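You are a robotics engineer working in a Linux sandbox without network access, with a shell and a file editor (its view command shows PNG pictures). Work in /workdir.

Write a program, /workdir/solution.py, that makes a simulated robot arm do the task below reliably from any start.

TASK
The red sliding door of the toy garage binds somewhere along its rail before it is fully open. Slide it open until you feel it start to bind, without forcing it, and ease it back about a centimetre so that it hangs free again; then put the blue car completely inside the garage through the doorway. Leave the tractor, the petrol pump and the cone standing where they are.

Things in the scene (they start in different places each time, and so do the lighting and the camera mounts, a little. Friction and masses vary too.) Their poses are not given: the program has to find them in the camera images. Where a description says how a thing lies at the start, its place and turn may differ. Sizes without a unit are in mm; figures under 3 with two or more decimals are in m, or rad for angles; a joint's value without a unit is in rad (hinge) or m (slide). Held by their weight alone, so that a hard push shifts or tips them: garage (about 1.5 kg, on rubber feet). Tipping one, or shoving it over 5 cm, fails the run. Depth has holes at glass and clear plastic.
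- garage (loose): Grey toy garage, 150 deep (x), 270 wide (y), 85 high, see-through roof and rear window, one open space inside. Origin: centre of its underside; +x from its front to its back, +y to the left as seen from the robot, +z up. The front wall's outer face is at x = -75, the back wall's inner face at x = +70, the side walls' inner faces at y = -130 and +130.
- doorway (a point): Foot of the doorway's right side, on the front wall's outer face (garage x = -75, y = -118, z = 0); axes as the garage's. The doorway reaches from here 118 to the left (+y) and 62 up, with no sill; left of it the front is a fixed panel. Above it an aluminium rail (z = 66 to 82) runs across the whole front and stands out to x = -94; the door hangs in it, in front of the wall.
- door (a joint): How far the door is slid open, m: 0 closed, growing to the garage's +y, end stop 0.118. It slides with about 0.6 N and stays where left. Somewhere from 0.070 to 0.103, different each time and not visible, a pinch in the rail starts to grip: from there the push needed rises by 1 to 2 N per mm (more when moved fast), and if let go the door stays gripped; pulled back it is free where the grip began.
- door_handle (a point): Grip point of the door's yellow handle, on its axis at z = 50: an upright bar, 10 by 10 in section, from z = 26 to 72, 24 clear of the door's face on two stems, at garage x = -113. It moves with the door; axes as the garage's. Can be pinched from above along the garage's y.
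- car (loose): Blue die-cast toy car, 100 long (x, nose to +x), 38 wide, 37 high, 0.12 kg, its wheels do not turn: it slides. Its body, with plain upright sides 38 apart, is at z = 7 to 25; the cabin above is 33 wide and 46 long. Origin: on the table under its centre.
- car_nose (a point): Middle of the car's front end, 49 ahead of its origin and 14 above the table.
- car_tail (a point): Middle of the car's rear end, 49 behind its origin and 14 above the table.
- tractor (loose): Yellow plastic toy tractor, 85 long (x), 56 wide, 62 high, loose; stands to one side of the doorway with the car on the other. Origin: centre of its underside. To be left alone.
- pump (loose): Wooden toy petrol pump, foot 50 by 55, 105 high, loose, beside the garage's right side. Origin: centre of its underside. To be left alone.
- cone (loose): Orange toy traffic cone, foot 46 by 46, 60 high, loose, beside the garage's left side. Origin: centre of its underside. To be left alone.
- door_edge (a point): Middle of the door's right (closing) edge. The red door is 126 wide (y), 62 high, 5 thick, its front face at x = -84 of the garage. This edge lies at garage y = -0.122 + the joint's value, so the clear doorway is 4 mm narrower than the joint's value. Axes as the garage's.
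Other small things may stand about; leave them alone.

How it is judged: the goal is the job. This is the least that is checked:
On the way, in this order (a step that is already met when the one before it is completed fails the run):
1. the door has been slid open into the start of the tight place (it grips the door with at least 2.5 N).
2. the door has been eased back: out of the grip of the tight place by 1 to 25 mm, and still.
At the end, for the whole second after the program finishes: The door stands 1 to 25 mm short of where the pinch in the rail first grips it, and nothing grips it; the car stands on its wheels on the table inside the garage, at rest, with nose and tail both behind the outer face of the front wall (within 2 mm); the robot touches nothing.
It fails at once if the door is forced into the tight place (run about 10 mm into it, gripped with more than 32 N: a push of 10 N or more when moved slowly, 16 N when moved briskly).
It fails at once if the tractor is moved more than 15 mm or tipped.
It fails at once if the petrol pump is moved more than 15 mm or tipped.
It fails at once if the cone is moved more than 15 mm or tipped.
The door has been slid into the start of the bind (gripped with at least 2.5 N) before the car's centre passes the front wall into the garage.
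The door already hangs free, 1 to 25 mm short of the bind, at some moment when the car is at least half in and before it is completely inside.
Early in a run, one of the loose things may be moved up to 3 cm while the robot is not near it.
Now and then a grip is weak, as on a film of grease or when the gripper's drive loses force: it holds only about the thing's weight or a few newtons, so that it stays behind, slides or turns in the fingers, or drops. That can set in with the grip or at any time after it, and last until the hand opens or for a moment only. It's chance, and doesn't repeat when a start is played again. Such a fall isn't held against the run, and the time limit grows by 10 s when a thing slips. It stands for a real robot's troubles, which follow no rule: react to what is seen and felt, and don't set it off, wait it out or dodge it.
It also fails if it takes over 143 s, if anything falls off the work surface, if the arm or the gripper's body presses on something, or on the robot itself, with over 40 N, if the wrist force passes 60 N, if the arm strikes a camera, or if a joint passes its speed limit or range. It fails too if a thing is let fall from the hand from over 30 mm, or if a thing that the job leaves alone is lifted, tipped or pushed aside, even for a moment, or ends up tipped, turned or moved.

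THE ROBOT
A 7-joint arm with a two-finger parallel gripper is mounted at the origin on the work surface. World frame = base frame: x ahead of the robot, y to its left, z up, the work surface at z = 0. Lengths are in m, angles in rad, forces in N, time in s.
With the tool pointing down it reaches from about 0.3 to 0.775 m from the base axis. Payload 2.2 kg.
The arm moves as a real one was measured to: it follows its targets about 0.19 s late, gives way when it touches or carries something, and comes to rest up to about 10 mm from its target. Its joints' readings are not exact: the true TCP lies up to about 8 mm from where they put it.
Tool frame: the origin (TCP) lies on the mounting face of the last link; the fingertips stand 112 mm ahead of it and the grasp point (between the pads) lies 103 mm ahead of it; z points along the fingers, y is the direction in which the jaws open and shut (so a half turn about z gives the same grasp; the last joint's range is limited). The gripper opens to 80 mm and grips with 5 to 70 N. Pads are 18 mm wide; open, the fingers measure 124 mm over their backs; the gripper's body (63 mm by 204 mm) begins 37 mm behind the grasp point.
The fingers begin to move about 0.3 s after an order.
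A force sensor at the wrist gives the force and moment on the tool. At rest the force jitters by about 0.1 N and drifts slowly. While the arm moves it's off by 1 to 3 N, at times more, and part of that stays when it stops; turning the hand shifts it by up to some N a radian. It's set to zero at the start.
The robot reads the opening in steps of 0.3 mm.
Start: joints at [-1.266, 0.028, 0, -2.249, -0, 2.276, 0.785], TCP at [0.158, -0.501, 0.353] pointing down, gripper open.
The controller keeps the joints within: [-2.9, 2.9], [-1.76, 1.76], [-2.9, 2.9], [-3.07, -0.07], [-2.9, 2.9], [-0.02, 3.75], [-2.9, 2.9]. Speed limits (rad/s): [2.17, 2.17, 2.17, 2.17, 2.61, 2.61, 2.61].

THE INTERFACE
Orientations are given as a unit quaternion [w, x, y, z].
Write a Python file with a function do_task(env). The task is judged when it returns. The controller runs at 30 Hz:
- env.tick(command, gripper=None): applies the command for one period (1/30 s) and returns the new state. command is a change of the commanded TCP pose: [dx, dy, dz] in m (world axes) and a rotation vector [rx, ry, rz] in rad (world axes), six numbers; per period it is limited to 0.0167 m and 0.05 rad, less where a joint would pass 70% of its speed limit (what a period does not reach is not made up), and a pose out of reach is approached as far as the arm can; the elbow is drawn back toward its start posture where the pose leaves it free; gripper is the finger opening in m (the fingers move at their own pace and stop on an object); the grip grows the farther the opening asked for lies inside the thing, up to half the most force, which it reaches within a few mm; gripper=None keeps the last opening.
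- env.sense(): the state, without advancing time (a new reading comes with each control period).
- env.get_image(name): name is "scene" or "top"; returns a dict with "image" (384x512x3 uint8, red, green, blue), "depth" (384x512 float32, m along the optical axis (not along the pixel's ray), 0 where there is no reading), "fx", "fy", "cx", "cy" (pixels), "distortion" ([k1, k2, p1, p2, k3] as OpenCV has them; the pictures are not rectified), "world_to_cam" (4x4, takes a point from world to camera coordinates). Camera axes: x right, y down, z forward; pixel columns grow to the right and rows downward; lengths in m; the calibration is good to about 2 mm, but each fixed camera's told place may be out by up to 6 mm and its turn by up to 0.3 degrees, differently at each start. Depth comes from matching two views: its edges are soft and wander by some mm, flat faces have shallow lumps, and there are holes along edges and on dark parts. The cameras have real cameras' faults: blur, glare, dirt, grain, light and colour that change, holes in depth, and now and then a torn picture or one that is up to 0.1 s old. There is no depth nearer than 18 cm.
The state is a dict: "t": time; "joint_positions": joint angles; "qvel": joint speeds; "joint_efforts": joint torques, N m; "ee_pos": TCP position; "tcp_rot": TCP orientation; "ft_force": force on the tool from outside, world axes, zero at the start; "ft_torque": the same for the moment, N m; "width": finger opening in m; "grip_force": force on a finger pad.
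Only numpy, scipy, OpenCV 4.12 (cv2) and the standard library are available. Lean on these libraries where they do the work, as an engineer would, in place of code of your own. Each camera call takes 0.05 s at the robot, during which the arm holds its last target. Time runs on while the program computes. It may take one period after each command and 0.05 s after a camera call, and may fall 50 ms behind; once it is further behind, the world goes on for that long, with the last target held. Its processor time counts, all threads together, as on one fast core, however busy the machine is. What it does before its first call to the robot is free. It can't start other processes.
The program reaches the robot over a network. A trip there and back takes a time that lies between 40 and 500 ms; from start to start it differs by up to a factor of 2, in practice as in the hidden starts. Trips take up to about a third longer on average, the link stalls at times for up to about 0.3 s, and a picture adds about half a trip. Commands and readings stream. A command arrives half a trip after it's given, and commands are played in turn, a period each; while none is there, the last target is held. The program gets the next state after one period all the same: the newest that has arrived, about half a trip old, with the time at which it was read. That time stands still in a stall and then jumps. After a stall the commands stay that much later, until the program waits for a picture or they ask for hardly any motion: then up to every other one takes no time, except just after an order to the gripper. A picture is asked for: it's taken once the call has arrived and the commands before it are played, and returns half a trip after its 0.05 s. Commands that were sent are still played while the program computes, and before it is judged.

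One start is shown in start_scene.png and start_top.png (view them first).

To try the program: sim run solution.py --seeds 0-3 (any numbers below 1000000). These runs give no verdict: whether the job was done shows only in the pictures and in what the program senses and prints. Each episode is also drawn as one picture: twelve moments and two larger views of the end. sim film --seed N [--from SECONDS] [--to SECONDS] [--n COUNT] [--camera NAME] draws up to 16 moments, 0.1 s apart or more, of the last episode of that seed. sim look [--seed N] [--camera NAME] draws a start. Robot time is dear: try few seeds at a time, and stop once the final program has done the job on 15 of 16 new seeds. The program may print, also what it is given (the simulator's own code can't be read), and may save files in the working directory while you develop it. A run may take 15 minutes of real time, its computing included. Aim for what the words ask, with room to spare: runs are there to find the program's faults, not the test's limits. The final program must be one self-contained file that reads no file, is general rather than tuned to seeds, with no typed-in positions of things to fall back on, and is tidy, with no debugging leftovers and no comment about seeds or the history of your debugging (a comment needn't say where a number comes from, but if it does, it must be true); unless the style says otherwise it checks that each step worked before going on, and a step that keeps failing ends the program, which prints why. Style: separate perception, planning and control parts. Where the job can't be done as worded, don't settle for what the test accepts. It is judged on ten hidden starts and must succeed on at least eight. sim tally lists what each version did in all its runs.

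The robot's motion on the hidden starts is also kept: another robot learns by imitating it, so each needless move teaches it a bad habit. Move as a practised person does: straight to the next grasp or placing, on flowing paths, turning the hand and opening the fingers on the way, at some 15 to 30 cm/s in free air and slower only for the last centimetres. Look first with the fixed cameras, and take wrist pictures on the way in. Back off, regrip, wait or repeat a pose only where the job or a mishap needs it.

View /workdir/start_scene.png

View /workdir/start_top.png

```bash
cd /workdir; ls -la; sim --help; sim run --help; sim look --help; sim film --help; python3 -V; nproc
```

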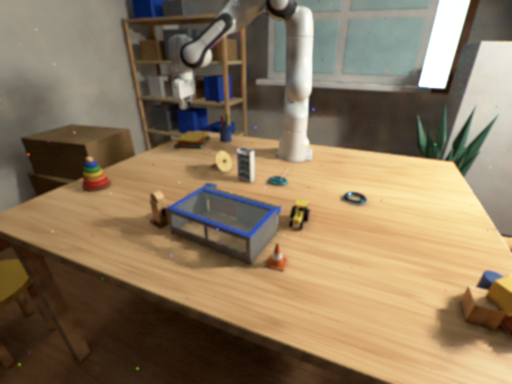

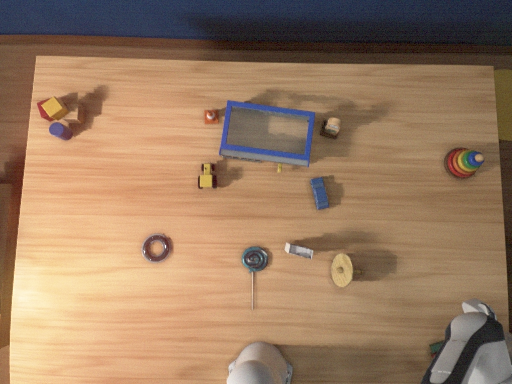

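```text
total 556
drwxr-xr-x  3 agent agent   4096 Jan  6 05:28 .
drwxr-xr-x 23 root  root    4096 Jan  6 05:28 ..
drwxr-xr-x  2 agent agent   4096 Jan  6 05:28 pics
-rw-r--r--  1 agent agent 239660 Jan  1  1970 start_scene.png
-rw-r--r--  1 agent agent 315102 Jan  1  1970 start_top.png
usage: sim [-h] {run,look,film,tally} ...

positional arguments:
  {run,look,film,tally}

options:
  -h, --help            show this help message and exit
usage: sim run [-h] [--seeds SEEDS] [--film] program

positional arguments:
  program

options:
  -h, --help     show this help message and exit
  --seeds SEEDS
  --film
usage: sim look [-h] [--seed SEED] [--camera CAMERA]

options:
  -h, --help       show this help message and exit
  --seed SEED
  --camera CAMERA
usage: sim film [-h] [--seed SEED] [--from START] [--to STOP] [--n N]
                [--camera CAMERA]

options:
  -h, --help       show this help message and exit
  --seed SEED
  --from START
  --to STOP
  --n N
  --camera CAMERA
Python 3.13.15
4
```

```bash
cd /workdir; mkdir -p data; cat > grab.py <<'E'
import numpy as np, pickle, os, time
def do_task(env):
    s=env.sense()
    d={'s':s,'top':[env.get_image('top') for _ in range(3)],'scene':[env.get_image('scene') for _ in range(2)]}
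    print(s, env.sense()['t'])
    n=len(os.listdir('/workdir/data'))
    f='/workdir/data/g_%d.pkl'%(time.time()*1000)
    pickle.dump(d,open(f,'wb')); print(f)
    for k in ('top','scene'): print({a:b for a,b in d[k][0].items() if a not in('image','depth')})
E
time sim run grab.py --seeds 0-1; ls data pics
```

```text
seed 0: ran (4.18 s)
  peaks (forces smoothed over 0.04 s; joint_speed as a share of its limit): {'wrist_N': 0.07, 'joint_speed': 0.0}
  printed:
    {'t': 0.0, 'joint_positions': array([-1.26610136e+00,  2.63500552e-02,  5.38186191e-04, -2.24810975e+00,
           -1.25687388e-07,  2.27640271e+00,  7.85404177e-01]), 'qvel': array([-0.000661  , -0.00060234, -0.00064019, -0.00012195,  0.00027301,
            0.00067646, -0.00022444]), 'joint_efforts': array([-6.80617818e-02, -2.89651120e+01, -3.16927451e-02,  2.06413744e+01,
            4.77623008e-01,  2.19142325e+00, -1.68791548e-02]), 'ee_pos': array([ 0.15782277, -0.50089959,  0.35433831]), 'tcp_rot': array([ 5.68827360e-04,  8.06383092e-01, -5.91392734e-01,  7.87533536e-04]), 'ft_force': array([0., 0., 0.]), 'ft_torque': array([-0.00315005, -0.00203757, -0.00473817]), 'grip_force': 0.0, 'width': 0.080441} 2.7083
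    /workdir/data/g_1799213372548.pkl
    {'fx': 379.44000000000005, 'fy': 379.44000000000005, 'cx': 260.86, 'cy': 169.57999999999998, 'distortion': array([ 0.16, -0.22,  0.  ,  0.  ,  0.  ]), 'world_to_cam': array([[-0.00732426, -0.99997143,  0.00187071,  0.01802904],
           [-0.99016695,  0.00699108, -0.13971588,  0.56885952],
           [ 0.13969881, -0.00287563, -0.99018987,  1.12303844],
           [ 0.        ,  0.        ,  0.        ,  1.        ]])}
    {'fx': 265.8285714285714, 'fy': 265.8285714285714, 'cx': 259.6142857142857, 'cy': 192.64285714285714, 'distortion': array([-0.0238,  0.    ,  0.    ,  0.    ,  0.    ]), 'world_to_cam': array([[-0.40996348,  0.91206637,  0.00805486,  0.19997561],
           [ 0.47339519,  0.22031768, -0.85285234, -0.22220975],
           [-0.77963256, -0.34582518, -0.52209004,  1.31382237],
           [ 0.        ,  0.        ,  0.        ,  1.        ]])}
seed 1: ran (4.82 s)
  peaks (forces smoothed over 0.04 s; joint_speed as a share of its limit): {'wrist_N': 0.07, 'joint_speed': 0.0}
  printed:
    {'t': 0.0, 'joint_positions': array([-1.26609868e+00,  2.63525113e-02,  5.34448619e-04, -2.24811242e+00,
            6.31394603e-07,  2.27640980e+00,  7.85398879e-01]), 'qvel': array([-5.69962541e-04, -3.71132500e-04,  5.47606705e-04,  4.16636860e-04,
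            3.51160614e-04,  2.03887839e-04, -4.60744314e-05]), 'joint_efforts': array([-6.61140944e-02, -2.89506193e+01, -2.47256027e-02,  2.06586262e+01,
            4.90532871e-01,  2.19698944e+00, -1.71060707e-02]), 'ee_pos': array([ 0.15782227, -0.50089978,  0.35433649]), 'tcp_rot': array([ 5.69217521e-04,  8.06384200e-01, -5.91391221e-01,  7.88465819e-04]), 'ft_force': array([0., 0., 0.]), 'ft_torque': array([ 0.00467568, -0.01069773,  0.00316503]), 'grip_force': 0.0, 'width': 0.080441} 3.275
    /workdir/data/g_1799213373533.pkl
    {'fx': 379.44000000000005, 'fy': 379.44000000000005, 'cx': 260.86, 'cy': 169.57999999999998, 'distortion': array([ 0.16, -0.22,  0.  ,  0.  ,  0.  ]), 'world_to_cam': array([[-1.99752521e-02, -9.99793449e-01, -3.74822864e-03,
             4.01631142e-02],
           [-9.88701406e-01,  2.03104271e-02, -1.48516047e-01,
             5.64123385e-01],
           [ 1.48561499e-01,  7.39233444e-04, -9.88902894e-01,
             1.14125841e+00],
           [ 0.00000000e+00,  0.00000000e+00,  0.00000000e+00,
             1.00000000e+00]])}
    {'fx': 265.8285714285714, 'fy': 265.8285714285714, 'cx': 259.6142857142857, 'cy': 192.64285714285714, 'distortion': array([-0.0238,  0.    ,  0.    ,  0.    ,  0.    ]), 'world_to_cam': array([[-0.37216734,  0.92813152,  0.00795951,  0.17029799],
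           [ 0.46066063,  0.19214947, -0.86652777, -0.2214005 ],
           [-0.80578115, -0.31882671, -0.4990654 ,  1.30171575],
           [ 0.        ,  0.        ,  0.        ,  1.        ]])}
2 run
data:
g_1799213372548.pkl
g_1799213373533.pkl

pics:

real	0m7.225s
user	0m0.023s
sys	0m0.008s
```

```bash
cd /workdir; sed -i '/^    for k in/d; s/print(s, env/print(env/' grab.py; sim run grab.py --seeds 2-11 | grep -v peaks; ls pics; cat > viz.py <<'E'
import pickle,glob,cv2,numpy as np
fs=sorted(glob.glob('data/g_*.pkl'))
T=[];S=[]
for f in fs:
    d=pickle.load(open(f,'rb'))
    T.append(cv2.resize(d['top'][0]['image'][60:280,140:400,::-1],None,fx=2,fy=2,interpolation=cv2.INTER_CUBIC))
    S.append(cv2.resize(d['scene'][0]['image'][110:330,110:370,::-1],None,fx=2,fy=2,interpolation=cv2.INTER_CUBIC))
for n,A in(('t',T),('s',S)):
    cv2.imwrite(f'v_{n}.png',np.vstack([np.hstack(A[i:i+4]) for i in range(0,12,4)]))
E
python3 viz.py
```

View /workdir/v_t.png

View /workdir/v_s.png

```text
seed 2: ran (4.53 s)
  printed:
    3.025
    /workdir/data/g_1799213393381.pkl
seed 3: ran (4.6 s)
  printed:
    3.0917
    /workdir/data/g_1799213393926.pkl
seed 4: ran (3.78 s)
  printed:
    2.3333
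    /workdir/data/g_1799213392943.pkl
seed 5: ran (5.15 s)
  printed:
    3.6167
    /workdir/data/g_1799213393650.pkl
seed 6: ran (4.18 s)
  printed:
    2.7
    /workdir/data/g_1799213399034.pkl
seed 7: ran (4.13 s)
  printed:
    2.6583
    /workdir/data/g_1799213398820.pkl
seed 8: ran (4.31 s)
  printed:
    2.825
    /workdir/data/g_1799213400178.pkl
seed 9: ran (3.66 s)
  printed:
    2.2167
    /workdir/data/g_1799213399430.pkl
seed 10: ran (3.98 s)
  printed:
    2.525
    /workdir/data/g_1799213403783.pkl
seed 11: ran (4.04 s)
  printed:
    2.5833
    /workdir/data/g_1799213403863.pkl
10 run
```

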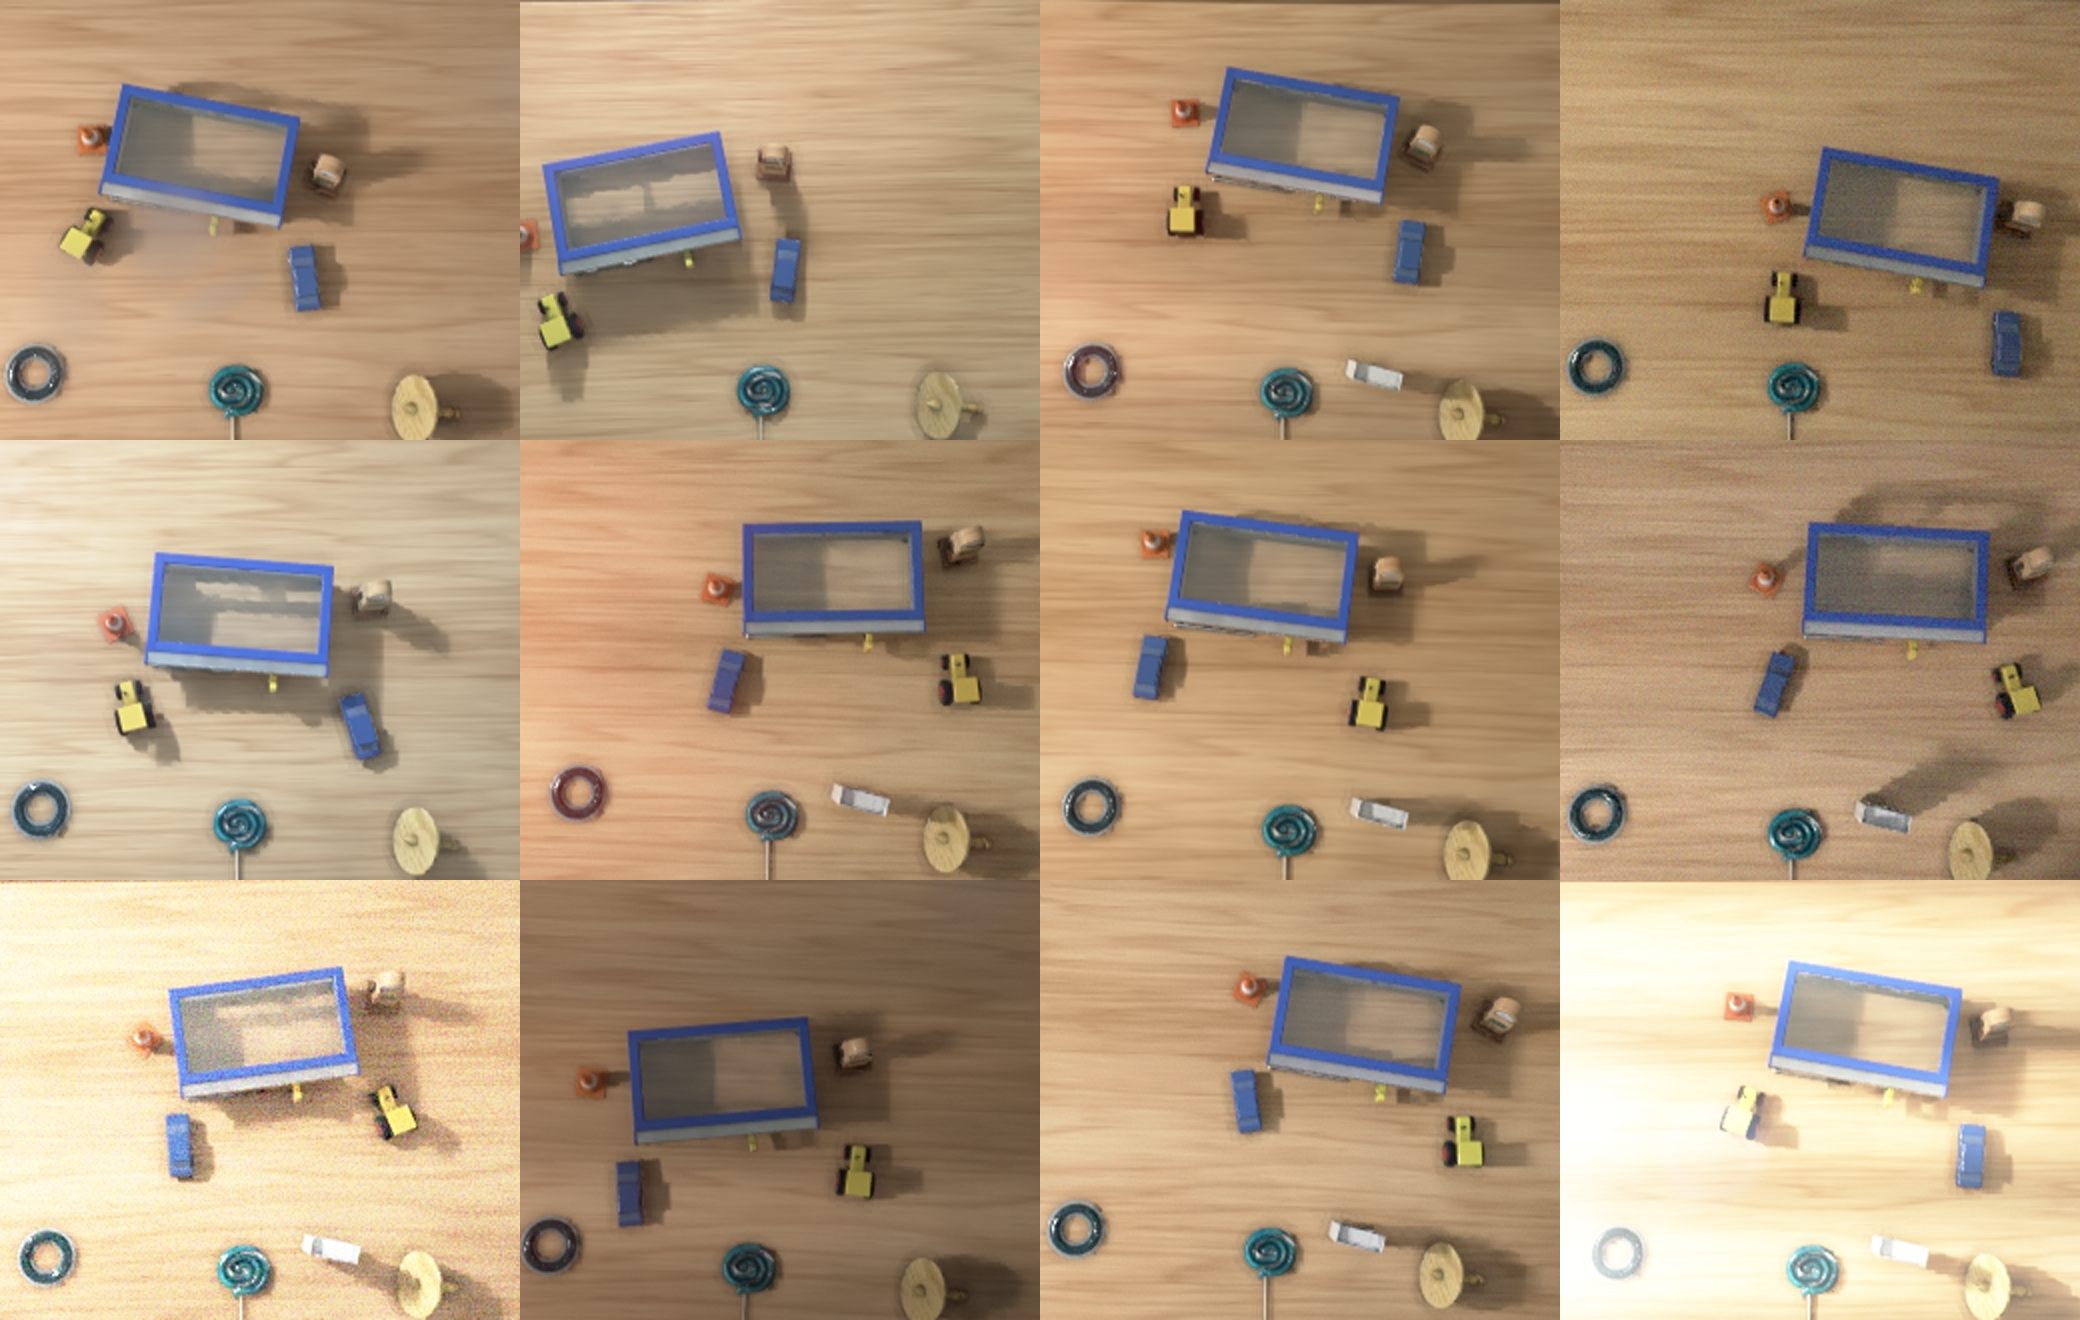

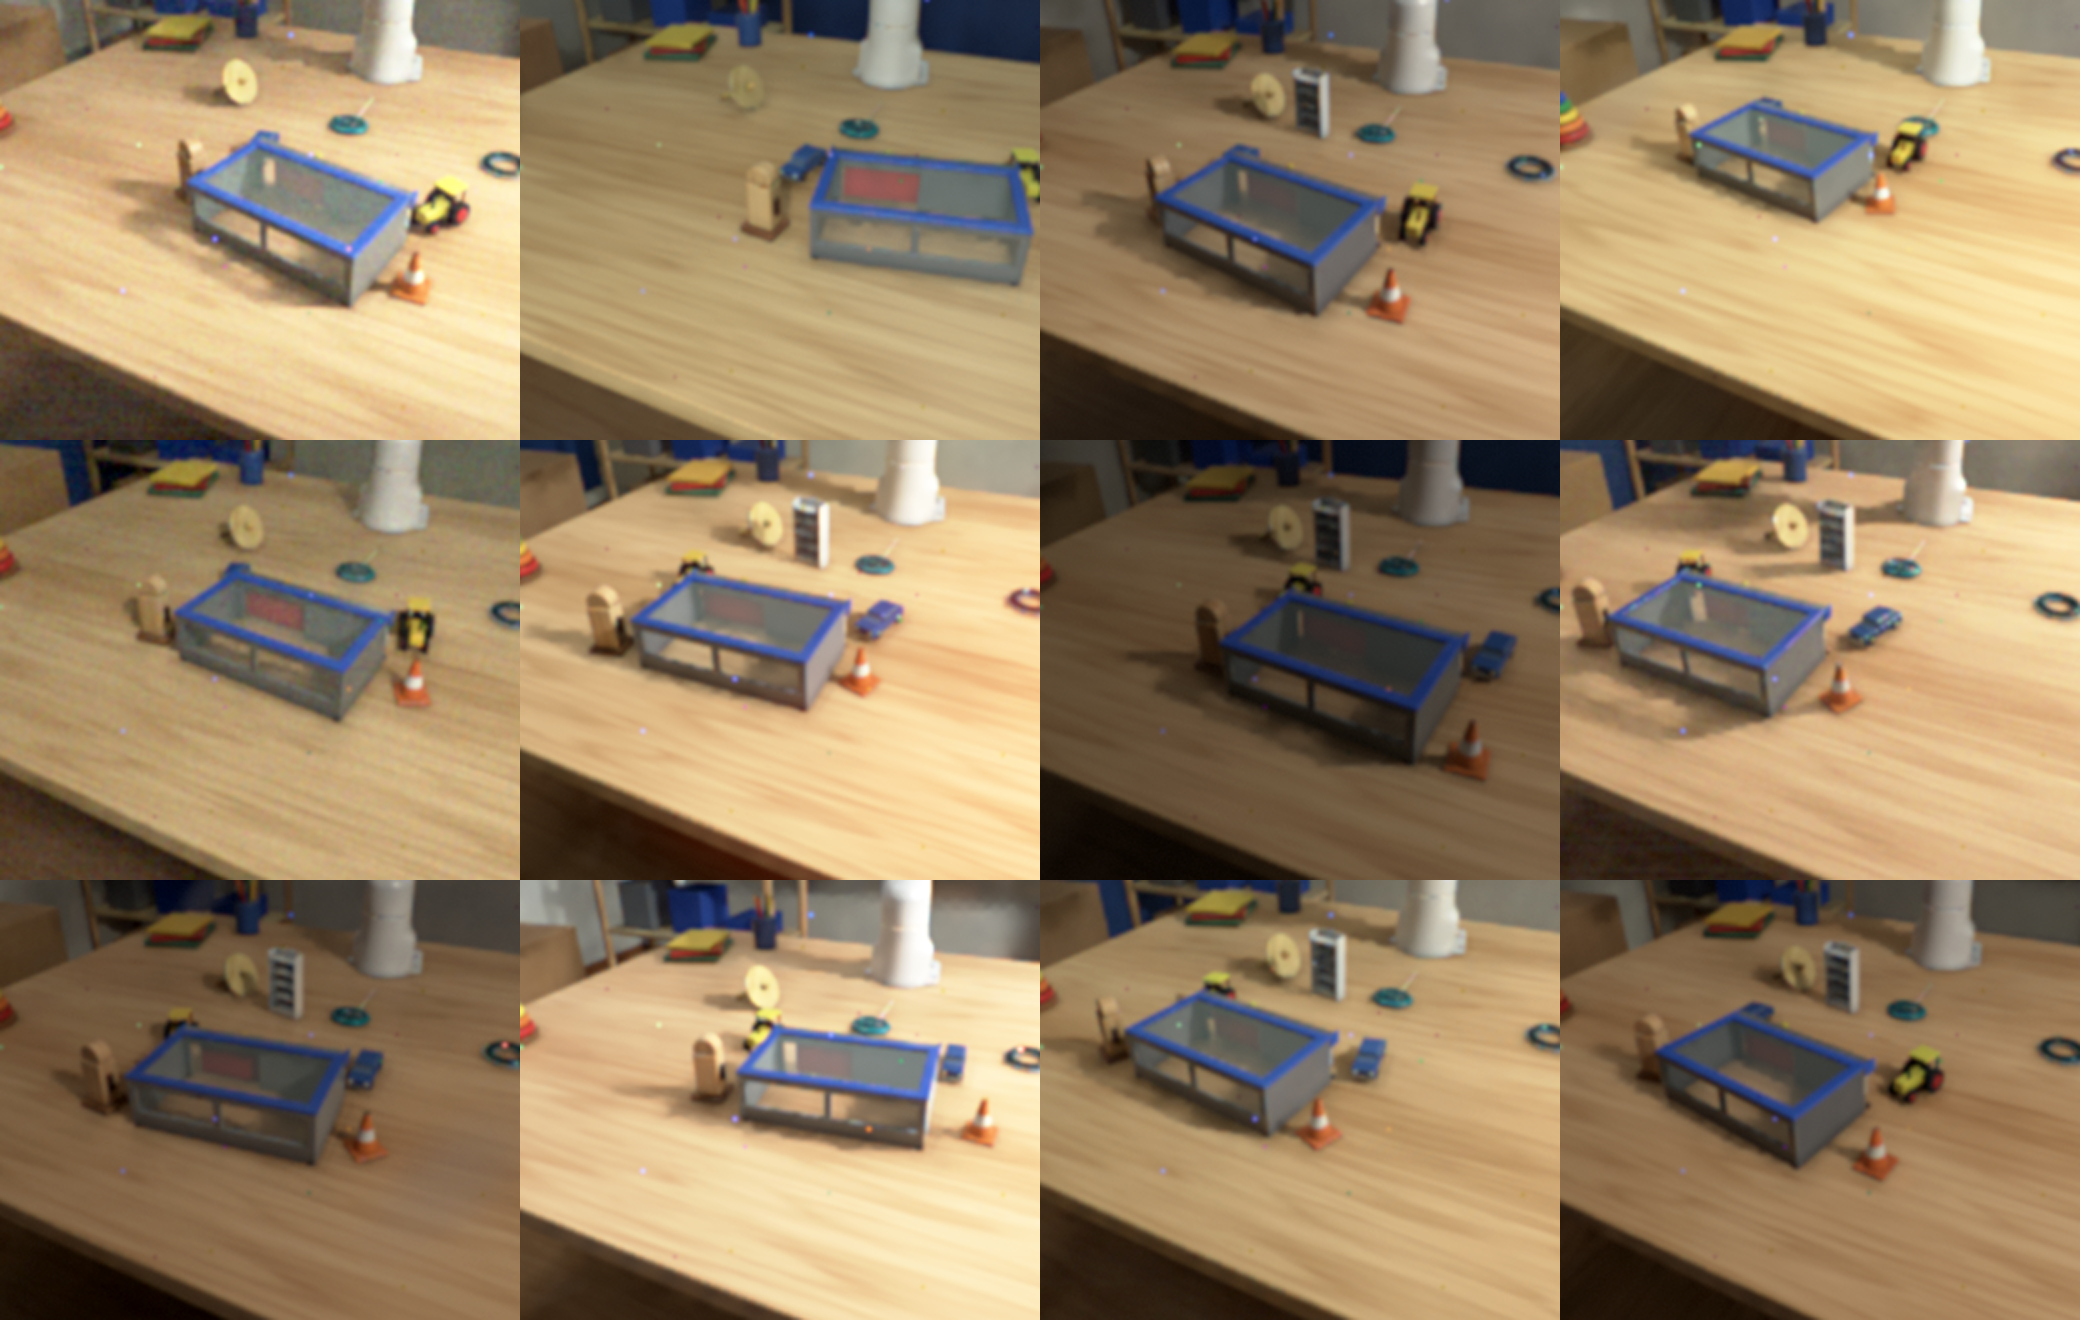

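```bash
cd /workdir; cat > viz2.py <<'E'
import pickle,glob,cv2,numpy as np
fs=sorted(glob.glob('data/g_*.pkl'))
def ortho(im,z,x0=.3,x1=.8,y0=-.3,y1=.3,r=.001,src=None):
    X,Y=np.meshgrid(np.arange(x1,x0,-r),np.arange(y1,y0,-r),indexing='ij')
    P=np.stack([X,Y,np.full_like(X,z)],-1).reshape(-1,3)
    W=im['world_to_cam'];K=np.array([[im['fx'],0,im['cx']],[0,im['fy'],im['cy']],[0,0,1]])
    uv=cv2.projectPoints(P,cv2.Rodrigues(W[:3,:3])[0],W[:3,3],K,im['distortion'])[0].reshape(*X.shape,2).astype('f4')
    return cv2.remap(im['image'] if src is None else src,uv,None,cv2.INTER_CUBIC if src is None else cv2.INTER_NEAREST)
def cloud(im):
    K=np.array([[im['fx'],0,im['cx']],[0,im['fy'],im['cy']],[0,0,1]])
    v,u=np.mgrid[:384,:512]
    n=cv2.undistortPoints(np.stack([u,v],-1).reshape(-1,1,2).astype('f8'),K,im['distortion']).reshape(384,512,2)
    d=im['depth'];P=np.dstack([n*d[...,None],d]);W=im['world_to_cam']
    Q=(P-W[:3,3])@W[:3,:3];Q[d==0]=np.nan;return Q
if __name__=='__main__':
  R=[]
  for i in (0,5,8):
    d=pickle.load(open(fs[i],'rb'));im=d['top'][0]
    z=cloud(im)[...,2]
    print(np.nanmedian(z[100:300,150:400]),np.linalg.inv(im['world_to_cam'])[:3,3],np.linalg.inv(d['scene'][0]['world_to_cam'])[:3,3])
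    c=cv2.applyColorMap(np.clip((np.nan_to_num(z)+.01)*255/.12,0,255).astype('u1'),cv2.COLORMAP_TURBO);c[np.isnan(z)]=0
    R.append(np.vstack([ortho(im,.085)[...,::-1],ortho(im,.085,src=c)]))
  cv2.imwrite('v.png',np.hstack(R))
E
python3 viz2.py
```

View /workdir/v.png

```text
0.0015047988361484989 [0.40651081 0.01728103 1.19146627] [1.21147443 0.32091856 0.4948107 ]
0.0034454800939603134 [0.41346391 0.02801063 1.2187454 ] [1.23000659 0.31163475 0.48185484]
-0.0008838104769772073 [0.39937072 0.02715797 1.21721765] [1.21901992 0.32794675 0.467528  ]
```

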